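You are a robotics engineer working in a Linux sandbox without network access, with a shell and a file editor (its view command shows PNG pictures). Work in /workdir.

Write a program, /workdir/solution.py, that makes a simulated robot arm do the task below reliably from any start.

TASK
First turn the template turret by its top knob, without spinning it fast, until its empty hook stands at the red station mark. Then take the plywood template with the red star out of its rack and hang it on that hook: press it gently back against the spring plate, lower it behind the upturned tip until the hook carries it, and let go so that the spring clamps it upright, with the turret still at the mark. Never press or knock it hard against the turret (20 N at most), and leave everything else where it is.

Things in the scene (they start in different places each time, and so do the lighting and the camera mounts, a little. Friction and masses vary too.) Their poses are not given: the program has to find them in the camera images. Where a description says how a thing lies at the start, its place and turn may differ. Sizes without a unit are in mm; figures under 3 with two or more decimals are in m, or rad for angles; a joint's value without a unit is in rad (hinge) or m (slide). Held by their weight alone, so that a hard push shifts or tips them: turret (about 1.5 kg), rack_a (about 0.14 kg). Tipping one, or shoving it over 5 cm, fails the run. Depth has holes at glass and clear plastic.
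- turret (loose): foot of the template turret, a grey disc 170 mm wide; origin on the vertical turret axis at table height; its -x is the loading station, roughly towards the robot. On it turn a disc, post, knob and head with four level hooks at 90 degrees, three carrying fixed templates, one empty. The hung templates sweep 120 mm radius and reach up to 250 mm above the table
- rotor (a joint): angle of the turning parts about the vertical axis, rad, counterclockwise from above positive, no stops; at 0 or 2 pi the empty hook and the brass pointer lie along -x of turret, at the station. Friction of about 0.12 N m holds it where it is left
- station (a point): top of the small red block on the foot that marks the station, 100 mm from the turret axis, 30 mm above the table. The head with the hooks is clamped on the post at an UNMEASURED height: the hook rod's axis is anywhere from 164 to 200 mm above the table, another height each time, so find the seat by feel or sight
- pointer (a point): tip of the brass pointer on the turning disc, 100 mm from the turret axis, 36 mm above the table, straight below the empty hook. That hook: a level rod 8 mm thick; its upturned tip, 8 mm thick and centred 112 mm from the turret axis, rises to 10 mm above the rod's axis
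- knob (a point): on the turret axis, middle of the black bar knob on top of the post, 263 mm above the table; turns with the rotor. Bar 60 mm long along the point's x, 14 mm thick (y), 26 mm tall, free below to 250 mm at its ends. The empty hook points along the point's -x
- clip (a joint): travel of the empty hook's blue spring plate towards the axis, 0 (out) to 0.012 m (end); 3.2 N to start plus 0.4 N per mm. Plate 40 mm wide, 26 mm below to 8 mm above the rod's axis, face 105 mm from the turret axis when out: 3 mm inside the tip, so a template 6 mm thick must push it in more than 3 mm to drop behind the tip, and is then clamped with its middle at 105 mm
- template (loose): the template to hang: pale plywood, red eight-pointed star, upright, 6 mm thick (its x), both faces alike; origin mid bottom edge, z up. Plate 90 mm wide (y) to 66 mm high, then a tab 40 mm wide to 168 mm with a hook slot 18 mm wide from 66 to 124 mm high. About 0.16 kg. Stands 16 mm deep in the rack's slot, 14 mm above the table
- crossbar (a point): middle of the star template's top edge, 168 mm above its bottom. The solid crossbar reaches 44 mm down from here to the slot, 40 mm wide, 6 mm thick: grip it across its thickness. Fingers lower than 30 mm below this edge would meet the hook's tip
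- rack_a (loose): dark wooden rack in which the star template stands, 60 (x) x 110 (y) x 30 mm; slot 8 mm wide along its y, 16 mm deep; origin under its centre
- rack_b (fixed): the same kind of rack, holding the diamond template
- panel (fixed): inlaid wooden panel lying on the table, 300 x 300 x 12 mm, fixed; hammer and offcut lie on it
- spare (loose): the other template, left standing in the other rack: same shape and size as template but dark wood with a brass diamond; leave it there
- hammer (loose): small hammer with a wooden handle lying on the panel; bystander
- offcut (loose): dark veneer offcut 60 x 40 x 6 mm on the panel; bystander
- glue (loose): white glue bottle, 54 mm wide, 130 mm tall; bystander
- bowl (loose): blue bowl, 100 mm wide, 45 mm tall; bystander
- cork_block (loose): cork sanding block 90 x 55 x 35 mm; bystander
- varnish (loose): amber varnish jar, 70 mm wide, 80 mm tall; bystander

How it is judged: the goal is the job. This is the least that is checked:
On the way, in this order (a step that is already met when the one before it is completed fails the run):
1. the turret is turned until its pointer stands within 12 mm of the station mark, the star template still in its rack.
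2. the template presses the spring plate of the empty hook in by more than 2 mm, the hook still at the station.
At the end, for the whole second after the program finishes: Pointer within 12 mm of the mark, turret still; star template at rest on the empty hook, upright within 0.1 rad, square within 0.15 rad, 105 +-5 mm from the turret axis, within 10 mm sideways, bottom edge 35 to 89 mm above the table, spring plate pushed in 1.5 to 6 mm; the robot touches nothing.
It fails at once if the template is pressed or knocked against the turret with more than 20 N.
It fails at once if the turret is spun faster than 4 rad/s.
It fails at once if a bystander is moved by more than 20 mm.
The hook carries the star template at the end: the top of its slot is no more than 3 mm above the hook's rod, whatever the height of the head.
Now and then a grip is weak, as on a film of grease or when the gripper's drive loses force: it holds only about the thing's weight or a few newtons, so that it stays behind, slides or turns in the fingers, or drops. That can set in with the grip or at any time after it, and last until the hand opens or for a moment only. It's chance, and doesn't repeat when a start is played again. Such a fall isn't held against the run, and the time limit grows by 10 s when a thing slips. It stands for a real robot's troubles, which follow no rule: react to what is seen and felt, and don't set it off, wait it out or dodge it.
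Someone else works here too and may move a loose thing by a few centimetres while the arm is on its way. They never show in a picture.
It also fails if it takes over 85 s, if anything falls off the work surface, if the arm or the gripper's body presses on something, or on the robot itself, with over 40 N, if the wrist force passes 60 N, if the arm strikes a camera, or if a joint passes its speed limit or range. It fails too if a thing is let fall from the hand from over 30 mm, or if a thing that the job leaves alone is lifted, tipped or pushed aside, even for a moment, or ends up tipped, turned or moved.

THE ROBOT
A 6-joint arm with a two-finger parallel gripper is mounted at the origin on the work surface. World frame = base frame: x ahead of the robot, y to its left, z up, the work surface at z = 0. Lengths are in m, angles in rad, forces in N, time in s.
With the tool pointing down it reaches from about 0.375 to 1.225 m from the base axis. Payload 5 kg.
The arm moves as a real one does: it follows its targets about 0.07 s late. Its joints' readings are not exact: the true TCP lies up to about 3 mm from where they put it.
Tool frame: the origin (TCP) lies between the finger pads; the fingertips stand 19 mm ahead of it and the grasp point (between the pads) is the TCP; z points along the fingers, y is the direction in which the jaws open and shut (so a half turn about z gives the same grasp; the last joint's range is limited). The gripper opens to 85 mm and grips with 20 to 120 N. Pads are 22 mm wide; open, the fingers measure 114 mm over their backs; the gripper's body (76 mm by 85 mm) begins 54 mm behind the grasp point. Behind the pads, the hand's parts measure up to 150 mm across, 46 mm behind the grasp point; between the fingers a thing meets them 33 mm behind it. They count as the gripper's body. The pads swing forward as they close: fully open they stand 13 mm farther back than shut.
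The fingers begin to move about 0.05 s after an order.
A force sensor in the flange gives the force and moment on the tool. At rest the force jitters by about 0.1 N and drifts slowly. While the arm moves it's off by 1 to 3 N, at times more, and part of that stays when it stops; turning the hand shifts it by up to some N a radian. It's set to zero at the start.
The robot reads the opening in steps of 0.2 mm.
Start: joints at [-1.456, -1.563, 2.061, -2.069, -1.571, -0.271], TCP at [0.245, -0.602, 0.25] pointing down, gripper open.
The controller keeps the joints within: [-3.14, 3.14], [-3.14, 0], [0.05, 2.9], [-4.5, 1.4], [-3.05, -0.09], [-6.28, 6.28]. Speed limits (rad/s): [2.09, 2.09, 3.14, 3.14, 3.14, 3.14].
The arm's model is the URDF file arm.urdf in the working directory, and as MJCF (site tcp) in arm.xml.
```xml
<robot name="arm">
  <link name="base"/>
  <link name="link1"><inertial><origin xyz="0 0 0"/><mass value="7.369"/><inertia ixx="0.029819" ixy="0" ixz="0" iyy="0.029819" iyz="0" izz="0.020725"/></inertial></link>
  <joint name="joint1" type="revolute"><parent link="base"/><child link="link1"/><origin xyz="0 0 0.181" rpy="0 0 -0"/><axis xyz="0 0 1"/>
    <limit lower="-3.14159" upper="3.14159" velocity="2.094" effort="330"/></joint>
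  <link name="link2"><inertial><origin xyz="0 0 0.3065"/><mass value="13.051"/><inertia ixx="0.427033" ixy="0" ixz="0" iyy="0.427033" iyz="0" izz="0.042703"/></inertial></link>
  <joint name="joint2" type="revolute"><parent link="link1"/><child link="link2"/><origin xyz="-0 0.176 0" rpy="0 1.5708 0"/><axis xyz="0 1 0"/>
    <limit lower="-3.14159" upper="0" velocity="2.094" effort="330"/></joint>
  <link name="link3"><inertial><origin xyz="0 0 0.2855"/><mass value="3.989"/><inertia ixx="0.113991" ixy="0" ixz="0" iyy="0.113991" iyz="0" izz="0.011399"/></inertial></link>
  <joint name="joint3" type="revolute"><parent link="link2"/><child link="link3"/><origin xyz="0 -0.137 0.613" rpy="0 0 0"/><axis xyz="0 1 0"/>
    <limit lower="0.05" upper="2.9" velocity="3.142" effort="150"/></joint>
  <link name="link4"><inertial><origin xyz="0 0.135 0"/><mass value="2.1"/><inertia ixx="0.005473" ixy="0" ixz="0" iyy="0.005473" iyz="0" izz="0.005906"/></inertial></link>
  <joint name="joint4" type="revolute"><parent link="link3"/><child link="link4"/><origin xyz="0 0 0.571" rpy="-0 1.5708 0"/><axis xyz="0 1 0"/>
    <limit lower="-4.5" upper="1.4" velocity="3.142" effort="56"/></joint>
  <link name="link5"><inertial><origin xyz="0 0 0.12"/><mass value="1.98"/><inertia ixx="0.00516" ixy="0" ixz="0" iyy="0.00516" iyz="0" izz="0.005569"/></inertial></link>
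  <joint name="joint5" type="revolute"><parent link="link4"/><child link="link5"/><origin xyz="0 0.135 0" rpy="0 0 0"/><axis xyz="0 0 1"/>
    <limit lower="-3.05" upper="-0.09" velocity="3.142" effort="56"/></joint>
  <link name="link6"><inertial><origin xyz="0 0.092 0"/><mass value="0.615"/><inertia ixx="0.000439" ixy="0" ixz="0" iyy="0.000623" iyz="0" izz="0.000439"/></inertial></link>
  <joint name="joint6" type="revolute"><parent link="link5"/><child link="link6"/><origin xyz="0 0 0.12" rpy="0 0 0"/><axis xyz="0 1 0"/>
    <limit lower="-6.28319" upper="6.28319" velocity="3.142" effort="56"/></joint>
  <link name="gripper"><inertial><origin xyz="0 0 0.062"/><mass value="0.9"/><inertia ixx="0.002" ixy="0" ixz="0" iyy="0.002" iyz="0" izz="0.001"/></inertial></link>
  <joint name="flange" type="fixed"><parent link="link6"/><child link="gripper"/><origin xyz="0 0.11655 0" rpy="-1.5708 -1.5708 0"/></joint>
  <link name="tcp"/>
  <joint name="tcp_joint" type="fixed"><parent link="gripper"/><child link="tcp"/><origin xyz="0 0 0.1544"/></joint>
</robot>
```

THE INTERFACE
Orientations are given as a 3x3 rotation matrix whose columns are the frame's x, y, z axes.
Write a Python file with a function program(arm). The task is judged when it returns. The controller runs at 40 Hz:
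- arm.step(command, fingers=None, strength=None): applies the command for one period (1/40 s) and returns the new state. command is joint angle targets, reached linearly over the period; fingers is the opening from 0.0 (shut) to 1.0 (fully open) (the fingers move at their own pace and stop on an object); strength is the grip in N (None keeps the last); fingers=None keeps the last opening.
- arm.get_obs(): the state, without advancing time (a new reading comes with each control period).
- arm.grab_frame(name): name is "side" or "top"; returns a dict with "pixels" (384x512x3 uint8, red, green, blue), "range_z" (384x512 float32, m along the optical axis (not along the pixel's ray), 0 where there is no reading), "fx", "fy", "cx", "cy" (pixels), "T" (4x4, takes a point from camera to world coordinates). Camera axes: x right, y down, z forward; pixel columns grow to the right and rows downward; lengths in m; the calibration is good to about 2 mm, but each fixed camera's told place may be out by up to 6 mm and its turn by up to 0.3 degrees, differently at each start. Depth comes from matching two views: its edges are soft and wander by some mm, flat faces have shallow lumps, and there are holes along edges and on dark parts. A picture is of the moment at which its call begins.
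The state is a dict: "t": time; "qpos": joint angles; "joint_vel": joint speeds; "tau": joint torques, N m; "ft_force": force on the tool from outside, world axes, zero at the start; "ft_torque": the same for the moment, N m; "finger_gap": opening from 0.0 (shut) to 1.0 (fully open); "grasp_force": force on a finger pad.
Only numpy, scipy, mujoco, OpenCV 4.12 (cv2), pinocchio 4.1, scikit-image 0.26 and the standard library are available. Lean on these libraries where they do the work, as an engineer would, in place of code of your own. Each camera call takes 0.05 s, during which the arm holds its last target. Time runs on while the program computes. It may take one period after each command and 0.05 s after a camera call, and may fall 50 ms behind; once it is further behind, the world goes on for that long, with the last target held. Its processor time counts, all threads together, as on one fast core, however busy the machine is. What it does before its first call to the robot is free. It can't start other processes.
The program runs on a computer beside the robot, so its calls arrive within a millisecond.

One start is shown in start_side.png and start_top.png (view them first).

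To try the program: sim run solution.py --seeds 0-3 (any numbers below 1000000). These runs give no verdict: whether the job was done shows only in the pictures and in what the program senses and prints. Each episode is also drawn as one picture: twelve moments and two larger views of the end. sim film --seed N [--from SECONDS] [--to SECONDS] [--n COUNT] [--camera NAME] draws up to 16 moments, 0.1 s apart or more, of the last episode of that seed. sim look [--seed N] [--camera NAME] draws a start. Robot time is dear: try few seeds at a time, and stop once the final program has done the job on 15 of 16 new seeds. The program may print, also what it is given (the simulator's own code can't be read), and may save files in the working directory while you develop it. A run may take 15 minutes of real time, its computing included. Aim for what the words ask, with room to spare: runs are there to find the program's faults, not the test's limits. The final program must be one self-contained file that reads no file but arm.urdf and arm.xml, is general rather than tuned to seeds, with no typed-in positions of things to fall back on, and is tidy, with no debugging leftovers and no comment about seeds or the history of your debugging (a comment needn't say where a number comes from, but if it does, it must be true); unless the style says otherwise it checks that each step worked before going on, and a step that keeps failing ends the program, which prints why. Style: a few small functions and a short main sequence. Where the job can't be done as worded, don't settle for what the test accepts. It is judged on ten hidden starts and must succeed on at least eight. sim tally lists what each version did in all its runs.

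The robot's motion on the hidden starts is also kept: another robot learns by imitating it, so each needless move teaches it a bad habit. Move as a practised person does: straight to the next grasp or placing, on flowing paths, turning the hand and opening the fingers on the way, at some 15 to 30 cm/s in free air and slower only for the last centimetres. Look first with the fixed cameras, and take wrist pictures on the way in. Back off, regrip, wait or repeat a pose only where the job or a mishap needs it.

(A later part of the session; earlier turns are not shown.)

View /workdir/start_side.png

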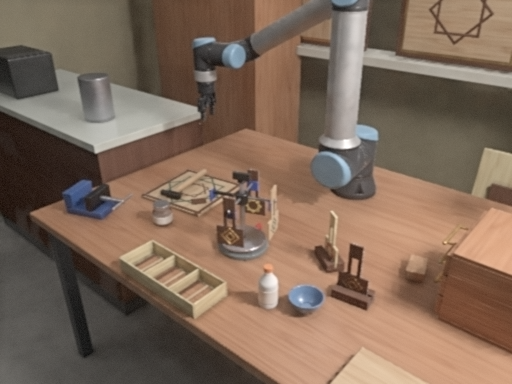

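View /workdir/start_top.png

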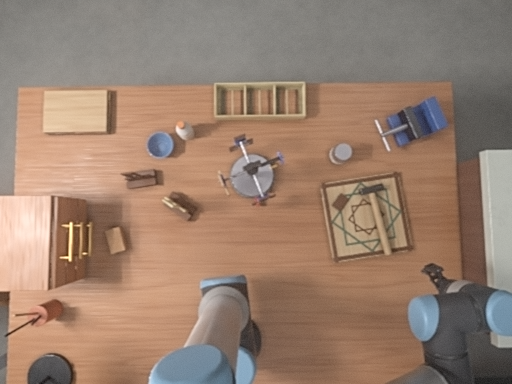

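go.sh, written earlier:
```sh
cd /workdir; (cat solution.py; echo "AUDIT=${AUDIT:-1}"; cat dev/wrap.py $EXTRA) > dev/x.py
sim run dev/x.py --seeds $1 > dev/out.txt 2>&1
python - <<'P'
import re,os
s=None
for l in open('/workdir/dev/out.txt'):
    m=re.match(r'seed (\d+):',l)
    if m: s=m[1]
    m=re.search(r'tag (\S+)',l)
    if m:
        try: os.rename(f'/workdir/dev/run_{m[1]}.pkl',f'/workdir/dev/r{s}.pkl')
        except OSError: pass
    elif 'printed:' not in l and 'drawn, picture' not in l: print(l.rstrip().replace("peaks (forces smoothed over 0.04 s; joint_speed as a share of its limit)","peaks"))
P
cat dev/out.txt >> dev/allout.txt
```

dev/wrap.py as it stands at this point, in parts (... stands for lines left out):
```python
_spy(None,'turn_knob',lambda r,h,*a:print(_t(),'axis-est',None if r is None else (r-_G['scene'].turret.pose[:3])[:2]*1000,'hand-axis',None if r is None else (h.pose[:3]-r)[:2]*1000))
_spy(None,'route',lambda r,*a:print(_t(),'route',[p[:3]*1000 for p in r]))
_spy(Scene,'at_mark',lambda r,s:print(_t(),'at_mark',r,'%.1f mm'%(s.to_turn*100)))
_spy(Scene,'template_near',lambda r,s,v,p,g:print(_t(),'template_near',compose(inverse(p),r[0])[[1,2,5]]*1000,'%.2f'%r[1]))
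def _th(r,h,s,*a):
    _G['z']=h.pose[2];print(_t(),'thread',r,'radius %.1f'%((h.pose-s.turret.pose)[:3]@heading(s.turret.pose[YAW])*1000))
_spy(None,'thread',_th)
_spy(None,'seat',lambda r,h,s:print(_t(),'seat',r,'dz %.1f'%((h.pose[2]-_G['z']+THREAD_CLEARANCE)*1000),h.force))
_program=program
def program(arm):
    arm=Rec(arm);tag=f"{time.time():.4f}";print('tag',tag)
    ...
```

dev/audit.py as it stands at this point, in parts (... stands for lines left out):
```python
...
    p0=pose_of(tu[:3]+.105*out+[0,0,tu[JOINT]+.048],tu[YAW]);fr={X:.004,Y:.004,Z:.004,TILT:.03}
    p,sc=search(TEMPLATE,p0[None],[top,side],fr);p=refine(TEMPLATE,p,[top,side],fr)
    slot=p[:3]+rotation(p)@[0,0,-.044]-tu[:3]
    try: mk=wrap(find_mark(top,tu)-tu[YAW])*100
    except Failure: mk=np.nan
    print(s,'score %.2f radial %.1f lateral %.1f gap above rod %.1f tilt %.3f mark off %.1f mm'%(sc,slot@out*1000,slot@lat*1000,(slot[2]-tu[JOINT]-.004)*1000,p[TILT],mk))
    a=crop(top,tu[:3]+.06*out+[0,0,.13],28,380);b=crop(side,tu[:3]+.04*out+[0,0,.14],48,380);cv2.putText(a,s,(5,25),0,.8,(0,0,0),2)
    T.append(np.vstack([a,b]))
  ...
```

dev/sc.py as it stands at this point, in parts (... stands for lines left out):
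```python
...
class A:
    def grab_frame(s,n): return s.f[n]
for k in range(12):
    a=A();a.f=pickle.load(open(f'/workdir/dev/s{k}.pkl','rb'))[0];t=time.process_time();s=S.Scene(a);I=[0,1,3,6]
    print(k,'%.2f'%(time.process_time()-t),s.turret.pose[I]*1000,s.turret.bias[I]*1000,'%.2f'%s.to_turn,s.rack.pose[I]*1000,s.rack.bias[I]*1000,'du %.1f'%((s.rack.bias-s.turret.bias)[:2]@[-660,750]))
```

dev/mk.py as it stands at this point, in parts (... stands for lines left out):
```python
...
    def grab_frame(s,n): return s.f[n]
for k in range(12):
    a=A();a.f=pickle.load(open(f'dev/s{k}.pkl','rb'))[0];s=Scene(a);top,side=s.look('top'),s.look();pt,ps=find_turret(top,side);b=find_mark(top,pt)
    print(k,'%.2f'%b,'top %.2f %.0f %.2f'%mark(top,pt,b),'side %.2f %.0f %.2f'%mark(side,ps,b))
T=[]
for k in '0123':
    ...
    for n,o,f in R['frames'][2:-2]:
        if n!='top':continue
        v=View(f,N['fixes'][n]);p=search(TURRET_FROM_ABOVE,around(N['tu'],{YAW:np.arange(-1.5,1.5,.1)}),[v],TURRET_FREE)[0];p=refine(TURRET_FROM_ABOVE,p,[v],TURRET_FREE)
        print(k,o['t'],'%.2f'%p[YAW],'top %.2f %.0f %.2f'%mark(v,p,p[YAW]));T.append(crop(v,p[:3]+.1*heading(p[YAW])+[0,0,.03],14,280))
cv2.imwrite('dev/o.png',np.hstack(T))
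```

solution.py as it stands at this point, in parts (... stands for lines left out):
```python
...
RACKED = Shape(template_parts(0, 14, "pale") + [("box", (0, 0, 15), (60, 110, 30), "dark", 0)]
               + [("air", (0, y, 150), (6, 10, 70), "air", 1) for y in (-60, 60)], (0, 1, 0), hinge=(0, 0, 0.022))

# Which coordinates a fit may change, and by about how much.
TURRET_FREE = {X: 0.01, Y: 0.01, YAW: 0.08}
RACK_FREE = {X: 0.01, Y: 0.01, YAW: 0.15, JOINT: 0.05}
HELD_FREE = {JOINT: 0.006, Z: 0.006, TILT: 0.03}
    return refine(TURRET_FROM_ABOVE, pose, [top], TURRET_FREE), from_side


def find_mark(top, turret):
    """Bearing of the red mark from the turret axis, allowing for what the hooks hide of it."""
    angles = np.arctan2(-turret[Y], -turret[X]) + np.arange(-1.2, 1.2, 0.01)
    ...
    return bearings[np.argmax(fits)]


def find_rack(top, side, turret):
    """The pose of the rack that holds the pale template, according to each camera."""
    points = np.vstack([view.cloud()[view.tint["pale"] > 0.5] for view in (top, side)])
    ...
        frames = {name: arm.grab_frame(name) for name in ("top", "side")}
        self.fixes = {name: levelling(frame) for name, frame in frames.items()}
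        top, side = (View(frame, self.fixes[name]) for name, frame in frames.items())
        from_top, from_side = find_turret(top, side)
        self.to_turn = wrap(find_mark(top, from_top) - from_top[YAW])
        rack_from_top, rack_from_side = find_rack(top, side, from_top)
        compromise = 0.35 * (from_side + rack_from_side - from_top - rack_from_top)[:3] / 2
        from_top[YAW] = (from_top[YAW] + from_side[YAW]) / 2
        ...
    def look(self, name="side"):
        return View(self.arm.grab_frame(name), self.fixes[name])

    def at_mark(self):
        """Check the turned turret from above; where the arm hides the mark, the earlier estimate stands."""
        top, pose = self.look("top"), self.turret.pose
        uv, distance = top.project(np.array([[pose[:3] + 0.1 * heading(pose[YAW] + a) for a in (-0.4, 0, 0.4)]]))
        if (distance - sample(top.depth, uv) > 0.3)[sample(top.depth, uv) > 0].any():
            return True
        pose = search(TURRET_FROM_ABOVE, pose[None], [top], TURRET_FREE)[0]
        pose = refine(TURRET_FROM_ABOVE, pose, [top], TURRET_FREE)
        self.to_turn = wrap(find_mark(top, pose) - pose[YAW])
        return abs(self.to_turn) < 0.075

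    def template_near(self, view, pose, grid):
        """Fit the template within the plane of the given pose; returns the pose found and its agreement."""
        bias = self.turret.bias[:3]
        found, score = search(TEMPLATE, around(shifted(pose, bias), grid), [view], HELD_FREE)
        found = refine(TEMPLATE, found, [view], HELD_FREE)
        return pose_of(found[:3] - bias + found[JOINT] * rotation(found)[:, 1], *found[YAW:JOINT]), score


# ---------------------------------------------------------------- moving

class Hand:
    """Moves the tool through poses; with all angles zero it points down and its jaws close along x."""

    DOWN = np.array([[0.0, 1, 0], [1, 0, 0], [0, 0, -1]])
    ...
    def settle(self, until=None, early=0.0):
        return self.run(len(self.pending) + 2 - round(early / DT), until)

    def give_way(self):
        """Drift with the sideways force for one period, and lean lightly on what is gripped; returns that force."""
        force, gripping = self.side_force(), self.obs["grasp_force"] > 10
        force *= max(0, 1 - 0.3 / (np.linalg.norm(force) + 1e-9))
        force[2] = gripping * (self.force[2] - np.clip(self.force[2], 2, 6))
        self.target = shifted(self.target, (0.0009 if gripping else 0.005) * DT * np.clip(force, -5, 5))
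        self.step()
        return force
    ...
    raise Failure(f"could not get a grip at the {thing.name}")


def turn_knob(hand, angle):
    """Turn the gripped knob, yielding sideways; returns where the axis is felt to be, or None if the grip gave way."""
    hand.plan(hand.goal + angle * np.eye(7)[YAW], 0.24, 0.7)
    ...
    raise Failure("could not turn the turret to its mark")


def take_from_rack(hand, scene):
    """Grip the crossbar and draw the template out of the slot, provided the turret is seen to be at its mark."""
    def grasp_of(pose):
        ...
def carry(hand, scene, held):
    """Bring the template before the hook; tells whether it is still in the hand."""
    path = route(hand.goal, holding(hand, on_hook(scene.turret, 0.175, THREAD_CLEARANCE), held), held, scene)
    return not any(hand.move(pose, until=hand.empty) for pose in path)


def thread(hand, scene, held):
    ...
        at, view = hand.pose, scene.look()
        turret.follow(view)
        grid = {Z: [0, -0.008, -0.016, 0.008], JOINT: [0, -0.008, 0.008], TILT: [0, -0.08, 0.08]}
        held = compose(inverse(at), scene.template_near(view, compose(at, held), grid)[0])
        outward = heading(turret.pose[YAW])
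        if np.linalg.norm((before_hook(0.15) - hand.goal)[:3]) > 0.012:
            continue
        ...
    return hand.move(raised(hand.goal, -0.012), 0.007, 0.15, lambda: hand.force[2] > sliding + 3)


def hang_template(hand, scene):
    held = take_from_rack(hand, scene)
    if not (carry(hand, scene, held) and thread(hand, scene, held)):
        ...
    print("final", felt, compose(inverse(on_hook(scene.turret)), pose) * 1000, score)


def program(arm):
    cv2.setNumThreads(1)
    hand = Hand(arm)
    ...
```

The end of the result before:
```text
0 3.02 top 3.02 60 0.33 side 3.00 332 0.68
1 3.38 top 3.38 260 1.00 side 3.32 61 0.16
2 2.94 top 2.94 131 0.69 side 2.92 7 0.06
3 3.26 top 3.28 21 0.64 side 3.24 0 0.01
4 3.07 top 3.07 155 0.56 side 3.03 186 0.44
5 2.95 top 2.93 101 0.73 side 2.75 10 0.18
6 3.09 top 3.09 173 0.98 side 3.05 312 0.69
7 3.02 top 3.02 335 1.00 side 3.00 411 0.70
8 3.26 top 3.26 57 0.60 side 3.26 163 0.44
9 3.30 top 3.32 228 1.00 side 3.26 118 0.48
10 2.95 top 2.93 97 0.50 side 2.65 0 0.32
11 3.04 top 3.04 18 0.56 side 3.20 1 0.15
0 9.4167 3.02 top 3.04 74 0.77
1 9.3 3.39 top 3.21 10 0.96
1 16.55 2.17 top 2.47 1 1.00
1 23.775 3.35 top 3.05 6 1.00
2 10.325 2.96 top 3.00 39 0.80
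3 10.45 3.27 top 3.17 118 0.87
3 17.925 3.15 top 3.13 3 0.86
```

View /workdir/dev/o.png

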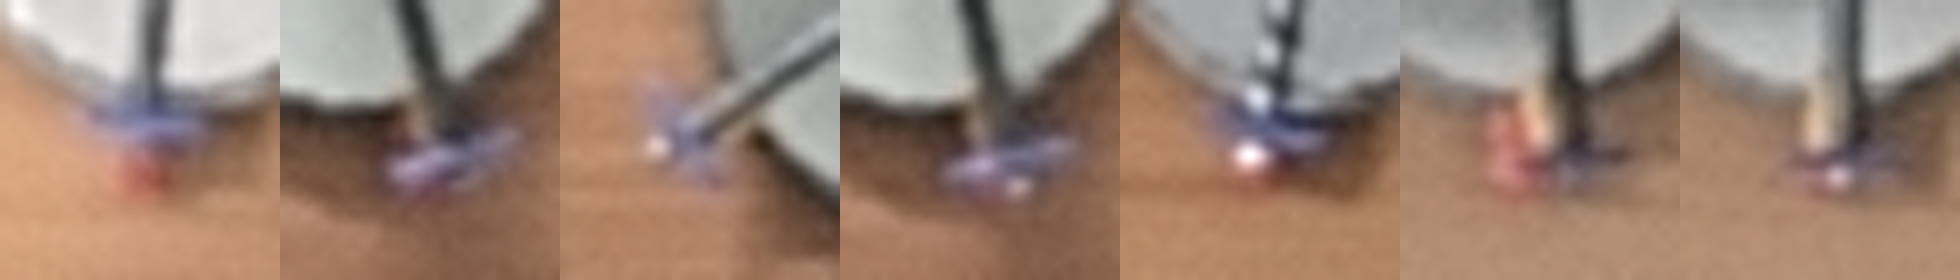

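```bash
cd /workdir; python - <<'E'
s=open('solution.py').read()
a=s.index('def find_mark'); b=s.index('def find_rack')
s=s[:a]+'''def find_mark(view, turret, near, span):
    """Bearing of the red mark from the turret axis and how plainly it shows, allowing for what hides it."""
    bearings = near + np.arange(-span, span + 0.001, 0.02)
    points = place(MARK, around(pose_of(turret[:3]), {YAW: bearings}))
    bare = TURRET.exposed(points.reshape(-1, 3), turret, view).reshape(len(bearings), -1)
    uv = view.project(points)[0]
    left, top = uv.mean((0, 1)).astype(int) - 32
    redness, fits = view.tint["red"][top:top + 64, left:left + 64], []
    for pixels, shows in zip(np.round(2 * (uv - [left, top]) + 0.5).astype(int).clip(0, 127), bare):
        block = np.zeros((128, 128), np.float32)
        block[pixels[shows, 1], pixels[shows, 0]] = 1
        block = cv2.resize(cv2.morphologyEx(block, cv2.MORPH_CLOSE, np.ones((3, 3))), (64, 64), interpolation=cv2.INTER_AREA)
        block = cv2.GaussianBlur(block, (0, 0), 1.3)
        fits.append((block * redness).sum() / (np.linalg.norm(block) + 0.5))
    return bearings[np.argmax(fits)], max(fits)


'''+s[b:]
s=s.replace('''
# Which coordinates''','''MARK = np.array([[x, y, z, 0, 0, 0] for x in np.linspace(0.087, 0.117, 10)
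                 for y in np.linspace(-0.0065, 0.0065, 5) for z in np.linspace(0.002, 0.03, 5)])
PLAIN = 90  # a sighting of the mark at least this strong is trusted

# Which coordinates''')
s=s.replace('''        self.to_turn = wrap(find_mark(top, from_top) - from_top[YAW])
''','''        mark, strength = find_mark(top, from_top, np.arctan2(-from_top[Y], -from_top[X]), 0.7)
        self.to_turn, self.sure_of_mark = wrap(mark - from_top[YAW]), strength > PLAIN
''')
a=s.index('    def at_mark'); b=s.index('    def template_near')
s=s[:a]+'''    def at_mark(self):
        """Check from above that the mark does not show beside the pointer, which covers it when they are in line."""
        top, pose = self.look("top"), self.turret.pose
        uv, distance = top.project(np.array([[pose[:3] + 0.1 * heading(pose[YAW] + a) for a in (-0.4, 0, 0.4)]]))
        depth = sample(top.depth, uv)
        if ((depth > 0) & (depth < distance - 0.3)).any():
            return True  # the arm is in the way
        pose = refine(TURRET_FROM_ABOVE, search(TURRET_FROM_ABOVE, pose[None], [top], TURRET_FREE)[0], [top], TURRET_FREE)
        mark, strength = find_mark(top, pose, pose[YAW], 0.7)
        self.to_turn, self.sure_of_mark = (mark - pose[YAW]) * (strength > 0.7 * PLAIN), True
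        return abs(self.to_turn) < 0.07

    def best_moment(self, angle):
        """After how much of this turn the side camera has its last clear view of the mark between the templates."""
        pose, turns = self.turret.pose, np.linspace(angle, 0, 40)
        turns = turns[(abs(turns - angle) > 0.45) & (abs(turns - angle) < 1.6)]
        points = place(MARK[::3], pose + angle * np.eye(7)[YAW])
        shown = [TURRET.exposed(points, pose + turn * np.eye(7)[YAW], self.side).sum() for turn in turns]
        return turns[ndimage.uniform_filter1d(np.float64(shown), 5).argmax()] if len(turns) else np.inf

'''+s[b:]
s=s.replace("        from_top, from_side = find_turret(top, side)\n","        self.side = side\n        from_top, from_side = find_turret(top, side)\n")
s=s.replace('''        bias = self.turret.bias[:3]
        found, score = search(TEMPLATE, around(shifted(pose, bias), grid), [view], HELD_FREE)
        found = refine(TEMPLATE, found, [view], HELD_FREE)
        return pose_of(found[:3] - bias + found[JOINT] * rotation(found)[:, 1], *found[YAW:JOINT]), score
''','''        bias = self.turret.bias[:3]
        found = search(TEMPLATE, around(shifted(pose, bias), grid), [view], HELD_FREE)[0]
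        found = refine(TEMPLATE, found, [view], HELD_FREE)
        uv, distance = view.project(place(CROSSBAR_FACE, found[None]))
        depth = sample(view.depth, uv)
        print("presence", np.mean(depth < distance + 0.06), np.mean(depth == 0), sample(view.tint["pale"], uv).mean())
        if np.mean(depth < distance + 0.06) < 0.75:
            return None
        return pose_of(found[:3] - bias + found[JOINT] * rotation(found)[:, 1], *found[YAW:JOINT])
''').replace("returns the pose found and its agreement.","None if it is not there.")
s=s.replace("PLAIN = 90","CROSSBAR_FACE = np.array([[0, y, z, 0, 1, 0] for y in np.linspace(-0.014, 0.014, 5) for z in np.linspace(-0.03, -0.006, 5)])\nPLAIN = 90")
s=s.replace("(0.0009 if gripping else 0.005) * DT * np.clip(force, -5, 5)","(0.0009 if gripping else 0.003) * DT * np.clip(force, -4.5, 4.5)")
a=s.index('def turn_knob'); b=s.index('def take_from_rack')
s=s[:a]+'''def turn_knob(hand, scene):
    """Turn the gripped knob, yielding sideways; returns where the axis is felt to be, or None if the grip gave way.

    If the mark was not plainly seen before, it is sighted on the way and the turn corrected."""
    start, gap, turret = hand.goal[YAW], hand.gap, scene.turret
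    moment = np.inf if scene.sure_of_mark else scene.best_moment(scene.to_turn)
    hand.plan(hand.goal + scene.to_turn * np.eye(7)[YAW], 0.24, 0.7)
    off_centre, jaws, places = 0.0, [], []
    while len(hand.pending):
        jaw, turning, turned = heading(hand.target[YAW]), hand.pending[0, YAW], hand.pose[YAW] - start
        if abs(turned) > abs(moment):
            moment, pose = np.inf, turret.pose + turret.bias + turned * np.eye(7)[YAW]
            mark, strength = find_mark(scene.look(), pose, turret.pose[YAW] + scene.to_turn, 0.4)
            if strength > PLAIN:
                hand.plan(hand.goal + (mark - turret.pose[YAW] - scene.to_turn) * np.eye(7)[YAW], 0.04, 0.4)
                scene.to_turn = mark - turret.pose[YAW]
        hand.target = shifted(hand.target, off_centre * turning * jaw)
        off_centre += 0.002 * turning * hand.give_way() @ jaw
        jaws.append(heading(hand.pose[YAW]))
        places.append(jaws[-1] @ (hand.pose[:3] + hand.side_force() / 8000))
        if hand.gap > gap + 0.003:
            hand.brake()
            return None
    return np.linalg.lstsq(np.array(jaws), np.array(places), rcond=None)[0]


def turn_turret(hand, scene):
    turret, rack = scene.turret, scene.rack

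    def grasp_of(pose):
        return hand.nearest(pose_of([pose[X], pose[Y], KNOB_GRIP_HEIGHT], pose[YAW] + np.pi / 2))
    hand.opening = KNOB_WIDTH + 0.04
    hand.move(raised(grasp_of(turret.pose), 0.075))
    for _ in range(TRIES):
        expected = turret.pose
        grasp(hand, scene, turret, grasp_of, KNOB_WIDTH, 30)
        scene.sure_of_mark &= np.array_equal(turret.pose, expected)
        axis, angle = turn_knob(hand, scene), scene.to_turn
        hand.opening = KNOB_WIDTH + 0.032
        hand.run(2)
        turret.pose = turret.pose + angle * np.eye(7)[YAW]
        seen = turret.sight(scene.look(), turns=[0] if axis is not None else np.linspace(-angle, 0, 30))
        scene.to_turn = wrap(turret.pose[YAW] - seen[YAW])
        hand.move(raised(hand.goal, 0.05), 0.2, 0.4)
        if axis is not None and abs(angle) > 0.7:
            error = pose_of(axis - turret.pose[:3])
            rack.pose, rack.bias = rack.pose + error, rack.bias - error
            turret.pose = turret.pose + error
            turret.bias[:3] = (seen - turret.pose)[:3]
        if abs(scene.to_turn) < 0.05:
            return
        turret.pose = seen - turret.bias
    raise Failure("could not turn the turret to its mark")


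'''+s[b:]
s=s.replace('''    def give_way(self)''','''    def brake(self):
        """Drop what is pending, slowing down smoothly."""
        self.pending = self.pending[:8] * np.linspace(1, 0, 10)[1:len(self.pending[:8]) + 1, None]
        self.settle()

    def give_way(self)''')
s=s.replace('''    return not any(hand.move(pose, until=hand.empty) for pose in path)
''','''    for pose in path:
        for _ in range(hand.plan(pose)):
            if hand.empty():
                hand.brake()
                return False
            hand.step()
    return True
''')
s=s.replace('''        held = compose(inverse(at), scene.template_near(view, compose(at, held), grid)[0])
''','''        seen = scene.template_near(view, compose(at, held), grid)
        held = held if seen is None else compose(inverse(at), seen)
''')
a=s.index('def hang_template'); b=s.index('def program')
s=s[:a]+'''def take_from_hook(hand, scene, template):
    """Grip a template that hangs badly and lift its slot clear of the hook's tip."""
    held = pose_of([0, 0, GRIP_DEPTH])
    hand.opening = THICKNESS + 0.022
    hand.move(raised(holding(hand, template, held), 0.04), 0.15, 0.4)
    hand.move(holding(hand, template, held), 0.08, 0.3, lambda: hand.force[2] > 8)
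    if hand.grip(THICKNESS, 60):
        hand.move(holding(hand, on_hook(scene.turret, CLAMPED - 0.001, THREAD_CLEARANCE), held), 0.03, 0.2)
        hand.settle()
    return held


def hang_template(hand, scene):
    held, before_hook = take_from_rack(hand, scene), False
    for _ in range(TRIES):
        threaded = (before_hook or carry(hand, scene, held)) and thread(hand, scene, held)
        felt_seat = threaded and seat(hand, scene)
        hand.release(hand.width + 0.016)
        hand.move(raised(hand.goal, 0.055), 0.15, 0.4)
        hand.settle()
        view = scene.look()
        scene.turret.follow(view)
        template = scene.template_near(view, on_hook(scene.turret), {Z: [0, 0.006, 0.012], TILT: [0, -0.1, 0.1]})
        before_hook = template is not None
        if before_hook:
            miss = compose(inverse(on_hook(scene.turret)), template)
            if miss[Z] < (0.005 if felt_seat else 0.0025) and abs(miss[TILT]) < 0.08:
                return
            held = take_from_hook(hand, scene, template)
        elif scene.rack_is_full(view):
            held = take_from_rack(hand, scene)
        else:
            raise Failure("the template has fallen")
    raise Failure("the template does not come to hang on the hook")


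'''+s[b:]
s=s.replace('''    def template_near''','''    def rack_is_full(self, view):
        pose = self.rack.sight(view)
        uv, distance = view.project(place(RACKED.filling["pale"], pose[None]))
        return np.mean(sample(view.depth, uv) < distance + 0.06) > 0.85

    def template_near''')
open('solution.py','w').write(s)
w=open('dev/wrap.py').read()
w=w.replace("compose(inverse(p),r[0])[[1,2,5]]*1000,'%.2f'%r[1]","r if r is None else compose(inverse(p),r)[[1,2,5]]*1000")
w=w.replace("_program=program","_spy(None,'find_mark',lambda r,v,t,n,sp:print(_t(),'mark %.3f (near %.3f) %.0f'%(r[0]%6.2832,n%6.2832,r[1])))\n_program=program")
open('dev/wrap.py','w').write(w)
w=open('dev/audit.py').read()
w=w.replace("    try: mk=wrap(find_mark(top,tu)-tu[YAW])*100\n    except Failure: mk=np.nan\n","    mk,st=find_mark(top,tu,tu[YAW],.7);mk=(mk-tu[YAW])*100\n").replace("mark off %.1f mm'","mark off %.1f mm (strength %.0f)'").replace("p[TILT],mk))","p[TILT],mk,st))")
open('dev/audit.py','w').write(w)
E
python - <<'E'
import sys,pickle;sys.path.insert(0,'/workdir')
from solution import *
class A:
    def grab_frame(s,n): return s.f[n]
for k in range(12):
    a=A();a.f=pickle.load(open(f'/workdir/dev/s{k}.pkl','rb'))[0];s=Scene(a);top,side=s.look('top'),s.look();pt,ps=find_turret(top,side);b=find_mark(top,pt,3.14,.7)
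    print(k,'top %.2f %.0f'%b,'side %.2f %.0f'%find_mark(side,ps,b[0],.4),'%.2f %.2f'%(s.to_turn,s.best_moment(s.to_turn)),s.rack_is_full(side),s.template_near(side,on_hook(s.turret),{}) is None)
E
bash dev/go.sh 1-8;python dev/audit.py 1 2 3 4 5 6 7 8
```

View /workdir/dev/a.png

```text
presence 0.56 0.52 -0.5684697
0 top 3.02 65 side 3.02 337 1.60 1.03 True True
presence 0.32 0.32 0.64
1 top 3.38 265 side 3.36 66 -2.28 -0.76 True True
presence 0.64 0.64 0.078804664
2 top 2.94 127 side 2.94 7 2.77 2.27 True True
presence 0.04 0.04 -0.28896123
3 top 3.26 26 side 3.24 0 -1.32 -0.85 True True
presence 0.2 0.2 0.84850866
4 top 3.08 158 side 3.00 197 -1.19 -0.49 True True
presence 0.68 0.68 -0.2642407
5 top 2.92 100 side 2.74 11 2.78 2.28 True True
presence 0.08 0.08 0.55927426
6 top 3.08 173 side 3.06 314 1.12 0.49 True True
presence 0.04 0.04 0.84521747
7 top 3.02 331 side 3.00 415 -2.23 -1.49 True True
presence 0.4 0.4 -0.6881724
8 top 3.28 63 side 3.26 169 1.63 0.67 True True
presence 0.52 0.52 -0.024985371
9 top 3.32 230 side 3.28 124 2.32 1.25 True True
presence 0.0 0.0 0.30292934
10 top 2.94 99 side 3.28 0 -1.58 -0.73 True True
presence 0.56 0.52 -0.018579043
11 top 3.04 20 side 2.64 8 -3.08 -2.37 True True
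seed 1: ran (19.79 s, 0.17 s of it while the program computed)
  peaks: {'wrist_N': 6.99, 'joint_speed': 0.48}
     0.00 mark 3.379 (near 2.979) 264
    turret [ 534.   -86.8 5672.7  181.3] bias [ 4.2  0.6 10.3  0. ] turn -2.28 rack [487.4 119.5 -30.8   4.2] bias [  4.4   0.  -36.4  24.9]
     4.37 grip True gap 13.1 F 30
     6.57 axis-est [ 0.8 -1.4] hand-axis [1.3 0.3]
     8.99 sight template's rack [-0.5  1.6  7.1 57.7]
     8.99 mark 3.231 (near 3.391) 12
     8.99 at_mark True -0.0 mm
    10.04 grip True gap 4.7 F 59
    10.44 route [array([437. ,  95.8, 228.3]), array([386.4,  73.5, 231.7]), array([ 365.2, -131.2,  238.3])]
    presence 1.0 0.32 1.0
    12.24 template_near [ 1.8 -1.1 22.3]
    13.57 thread True radius 107.5
    15.37 seat True dz -1.5 [-6.1 -1.7  5.6]
    presence 1.0 0.36 1.0
    16.27 template_near [  2.1  -1.6 -30.7]
    16.27 END
    audit top-robot [-1.5  1.8  1.4]
seed 2: ran (20.73 s, 0.21 s of it while the program computed)
  peaks: {'wrist_N': 9.23, 'joint_speed': 0.51}
     0.00 mark 2.937 (near 3.057) 101
    turret [605.1 -50.1 158.5 196.1] bias [6.8 2.  1.9 0. ] turn 2.78 rack [377.5 209.7 -86.3  -2.5] bias [  0.3   2.7   2.  -10.7]
     4.61 grip True gap 13.1 F 30
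     7.16 axis-est [-4.5 -0.3] hand-axis [-4.2  0.7]
    10.06 mark 2.991 (near 2.951) 61
    10.06 at_mark True 0.0 mm
    11.13 grip True gap 4.7 F 59
    11.56 route [array([386.5, 153.3, 232. ]), array([400.7,  97.1, 239. ]), array([429.2, -15.1, 253.1])]
    presence 1.0 0.08 0.6362912
    13.03 template_near [ 7.2  5.  11.8]
    14.41 thread True radius 107.4
    16.11 seat True dz -0.9 [-7.5  1.6  7.7]
    presence 1.0 0.68 0.98837763
    17.01 template_near [-1.2 -0.2 -2.5]
    17.01 END
    audit top-robot [ 2.4 -1.1 20.8]
seed 3: ran (21.41 s, 0.21 s of it while the program computed)
  peaks: {'wrist_N': 8.74, 'joint_speed': 0.47}; upsets: ['turret was moved 25 mm at 3.2 s']
     0.00 mark 3.247 (near 2.907) 26
    turret [ 562.2 -134.  4577.8  178.1] bias [-4.2 -0.9 11.6  0. ] turn -1.32 rack [ 553.5  224.9 -598.5   -0.3] bias [ -0.5   3.7 -10.6  -1.9]
     3.53 sight turret [-13.9  20.4  -4.8   0. ]
     5.81 grip True gap 13.1 F 31
     6.78 mark 3.134 (near 3.254) 214
     7.71 axis-est [ 1.5 -0.5] hand-axis [-0. -0.]
    10.61 mark 3.141 (near 3.141) 1
    10.61 at_mark True 0.0 mm
    11.76 grip True gap 4.7 F 59
    12.18 route [array([489.3, 100.4, 227.5]), array([424.5, -24. , 230. ]), array([ 374.8, -112.8,  235.1])]
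    presence 0.8 0.04 0.5517858
    14.23 template_near [-0.6 -0.4 11.1]
    15.56 thread True radius 107.5
    16.96 seat True dz 1.2 [-6.9  1.4  7.4]
    presence 1.0 0.4 0.9846625
    17.86 template_near [ 0.7 -0.  -4.9]
    17.86 END
    audit top-robot [ 1.  -0.9 11.3]
seed 4: ran (20.42 s, 0.22 s of it while the program computed)
  peaks: {'wrist_N': 9.05, 'joint_speed': 0.64}
     0.00 mark 2.943 (near 3.043) 127
    turret [605.  -60.7 194.6 177.6] bias [ 5.9 -4.5 19.5  0. ] turn 2.77 rack [ 506.9  123.5 -117.4   -5.6] bias [ 4.3  1.3 13.5 -6.3]
     4.82 grip True gap 13.1 F 31
     7.34 axis-est [-0.2  2.4] hand-axis [0.1 0. ]
     9.87 mark 2.947 (near 2.967) 63
     9.87 at_mark True -2.0 mm
    11.09 grip True gap 4.7 F 59
    11.49 route [array([487.3,  87.7, 227.4]), array([469.1,  49.4, 229.8]), array([432.6, -27.1, 234.6])]
    presence 1.0 0.28 0.6321612
    12.77 template_near [ 6.1 -0.5 25.5]
    14.09 thread True radius 107.8
    15.74 seat True dz -0.6 [-6.7  0.9  6.7]
    presence 1.0 0.44 0.9774864
    16.64 template_near [-1.2  0.2  3.3]
    16.64 END
    audit top-robot [-2.  -1.1  5.9]
seed 5: ran (19.42 s, 0.15 s of it while the program computed)
  peaks: {'wrist_N': 8.16, 'joint_speed': 0.47}
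     0.00 mark 3.065 (near 2.985) 157
    turret [ 682.7 -109.8 4256.5  184.7] bias [ 3.5 -1.8  4.3  0. ] turn -1.19 rack [492.4  85.1 232.6   7.6] bias [-4.2 -5.8 32.1 -8.8]
     4.70 grip True gap 13.1 F 31
     6.17 axis-est [2.  1.9] hand-axis [-2.6  0.2]
     6.22 sight turret [-0.4 -1.8 -2.3  0. ]
     8.82 mark 3.034 (near 3.074) 173
     8.82 at_mark True -4.0 mm
     9.95 grip True gap 4.7 F 59
    10.35 route [array([497.8,  41.3, 229.2]), array([501.9,  -4.2, 233.3]), array([510.1, -95.3, 241.7])]
    presence 1.0 0.12 0.57076204
    11.65 template_near [-0.1  5.3  8. ]
    12.97 thread True radius 107.5
    14.78 seat True dz -1.7 [-7.2  0.8  5.7]
    presence 0.96 0.44 1.0
    15.68 template_near [  0.2  -1.6 -26. ]
    15.68 END
    audit top-robot [-2.9 -1.8  5.9]
seed 6: ran (25.35 s, 0.15 s of it while the program computed)
  peaks: {'wrist_N': 8.21, 'joint_speed': 0.48}
     0.00 mark 3.078 (near 2.938) 173
    turret [ 681.7 -139.4 1946.9  186.3] bias [-1.5 -1.3 -6.6  0. ] turn 1.12 rack [ 510.6  415.5 -417.2  -19.2] bias [ 1.5  6.5  7.4 25.5]
     4.62 grip True gap 13.1 F 31
     6.05 axis-est [ 3.  -2.9] hand-axis [-3.6  0.3]
     6.10 sight turret [ 2.2  1.1 -2.9  0. ]
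     9.82 mark 3.086 (near 3.066) 106
     9.82 at_mark True 2.0 mm
    11.57 grip True gap 5.8 F 9
    11.97 route [array([552.3, 337.1, 229.4]), array([591.6, 261.4, 234.1]), array([ 510.1, -130. ,  243.3])]
    presence 0.0 0.0 0.13146175
    13.15 template_near None
    13.15 sight template's rack [  1.2   0.1 -20.1   4.7]
    14.40 sight template's rack [  0.7  -0.3 -20.4   0.9]
    14.40 mark 3.085 (near 3.065) 104
    14.40 at_mark True 2.0 mm
    15.18 grip True gap 4.7 F 59
    15.60 route [array([552.7, 337. , 229.5]), array([591.9, 261.3, 234.1]), array([ 510.1, -130. ,  243.3])]
    presence 1.0 0.24 -0.0083573535
    18.35 template_near [5.1 2.6 7.4]
    19.68 thread True radius 107.5
    20.80 seat True dz 3.1 [-6.2  0.8  5.6]
    presence 1.0 0.4 0.51581347
    21.70 template_near [  1.4   2.  -32.8]
    21.70 END
    audit top-robot [-3.   2.1 -1.5]
seed 7: ran (21.57 s, 0.15 s of it while the program computed)
  peaks: {'wrist_N': 8.98, 'joint_speed': 0.47}
     0.00 mark 3.032 (near 3.052) 330
    turret [ 647.7  -56.6 5265.   196.5] bias [ 8.2 -1.7  1.   0. ] turn -2.23 rack [ 497.7  297.  -180.1  -16.2] bias [ 4.   6.3 -2.2 -2.6]
     4.83 grip True gap 13.1 F 31
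     7.00 axis-est [4.6 0.3] hand-axis [ 2.1 -0.3]
     7.05 sight turret [-0.5 -1.9  2.1  0. ]
    10.07 mark 3.005 (near 3.045) 120
    10.07 at_mark True -4.0 mm
    11.72 grip True gap 4.7 F 59
    12.15 route [array([494.1, 214. , 232.2]), array([488.8, 130.2, 239.3]), array([478.3, -37.4, 253.5])]
    presence 0.96 0.04 0.48190376
    14.03 template_near [ -9.6   1.2 -28.6]
    15.38 thread True radius 107.5
    16.95 seat True dz -0.0 [-6.7  0.8  7.1]
    presence 1.0 0.52 0.7215419
    17.85 template_near [-2.9 -0.3 15.7]
    17.85 END
    audit top-robot [-6.8 -1.8 12. ]
seed 8: ran (19.81 s, 0.16 s of it while the program computed)
  peaks: {'wrist_N': 9.01, 'joint_speed': 0.47}
     0.00 mark 3.281 (near 2.861) 63
    turret [ 595.7 -170.6 1658.   180.4] bias [2.9 3.8 4.4 0. ] turn 1.63 rack [612.8 212.9 -77.8   9.1] bias [  2.2  -2.1 -15.8  -6.8]
     4.18 grip True gap 13.1 F 30
     5.03 mark 3.266 (near 3.286) 170
     6.01 axis-est [-0.4  3.3] hand-axis [3.1 0.4]
     6.06 sight turret [  2.5  -0.2 -15.    0. ]
     9.06 mark 3.282 (near 3.262) 60
     9.06 at_mark True 0.0 mm
     9.83 grip True gap 4.7 F 59
    10.26 route [array([524.7,  54.9, 228.1]), array([ 437. , -106.4,  231.2]), array([ 421.6, -189. ,  237.4])]
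    presence 1.0 0.36 0.21176533
    12.56 template_near [-2.8  2.5 -8.1]
    13.88 thread True radius 107.6
    15.43 seat True dz 0.2 [-7.2  0.1  7.3]
    presence 1.0 0.44 0.90725064
    16.33 template_near [-1.9  0.7 -4.6]
    16.33 END
    audit top-robot [-0.8 -4.1  4.7]
8 run
1 score 0.99 radial 106.4 lateral 0.0 gap above rod -2.0 tilt -0.020 mark off -12.0 mm (strength 15)
2 score 0.44 radial 104.5 lateral -3.2 gap above rod 0.2 tilt 0.008 mark off 4.0 mm (strength 41)
3 score -0.01 radial 104.8 lateral -0.7 gap above rod 0.5 tilt 0.016 mark off 38.0 mm (strength 2)
4 score 0.59 radial 105.2 lateral -1.9 gap above rod 0.6 tilt 0.018 mark off 2.0 mm (strength 45)
5 score 0.50 radial 103.3 lateral -4.4 gap above rod -0.0 tilt 0.008 mark off -4.0 mm (strength 121)
6 score 0.23 radial 107.1 lateral 1.3 gap above rod 1.1 tilt -0.012 mark off 2.0 mm (strength 41)
7 score 0.39 radial 105.6 lateral -2.1 gap above rod -0.5 tilt 0.016 mark off -2.0 mm (strength 116)
8 score 0.22 radial 105.3 lateral -1.7 gap above rod 0.7 tilt -0.016 mark off 0.0 mm (strength 27)
```

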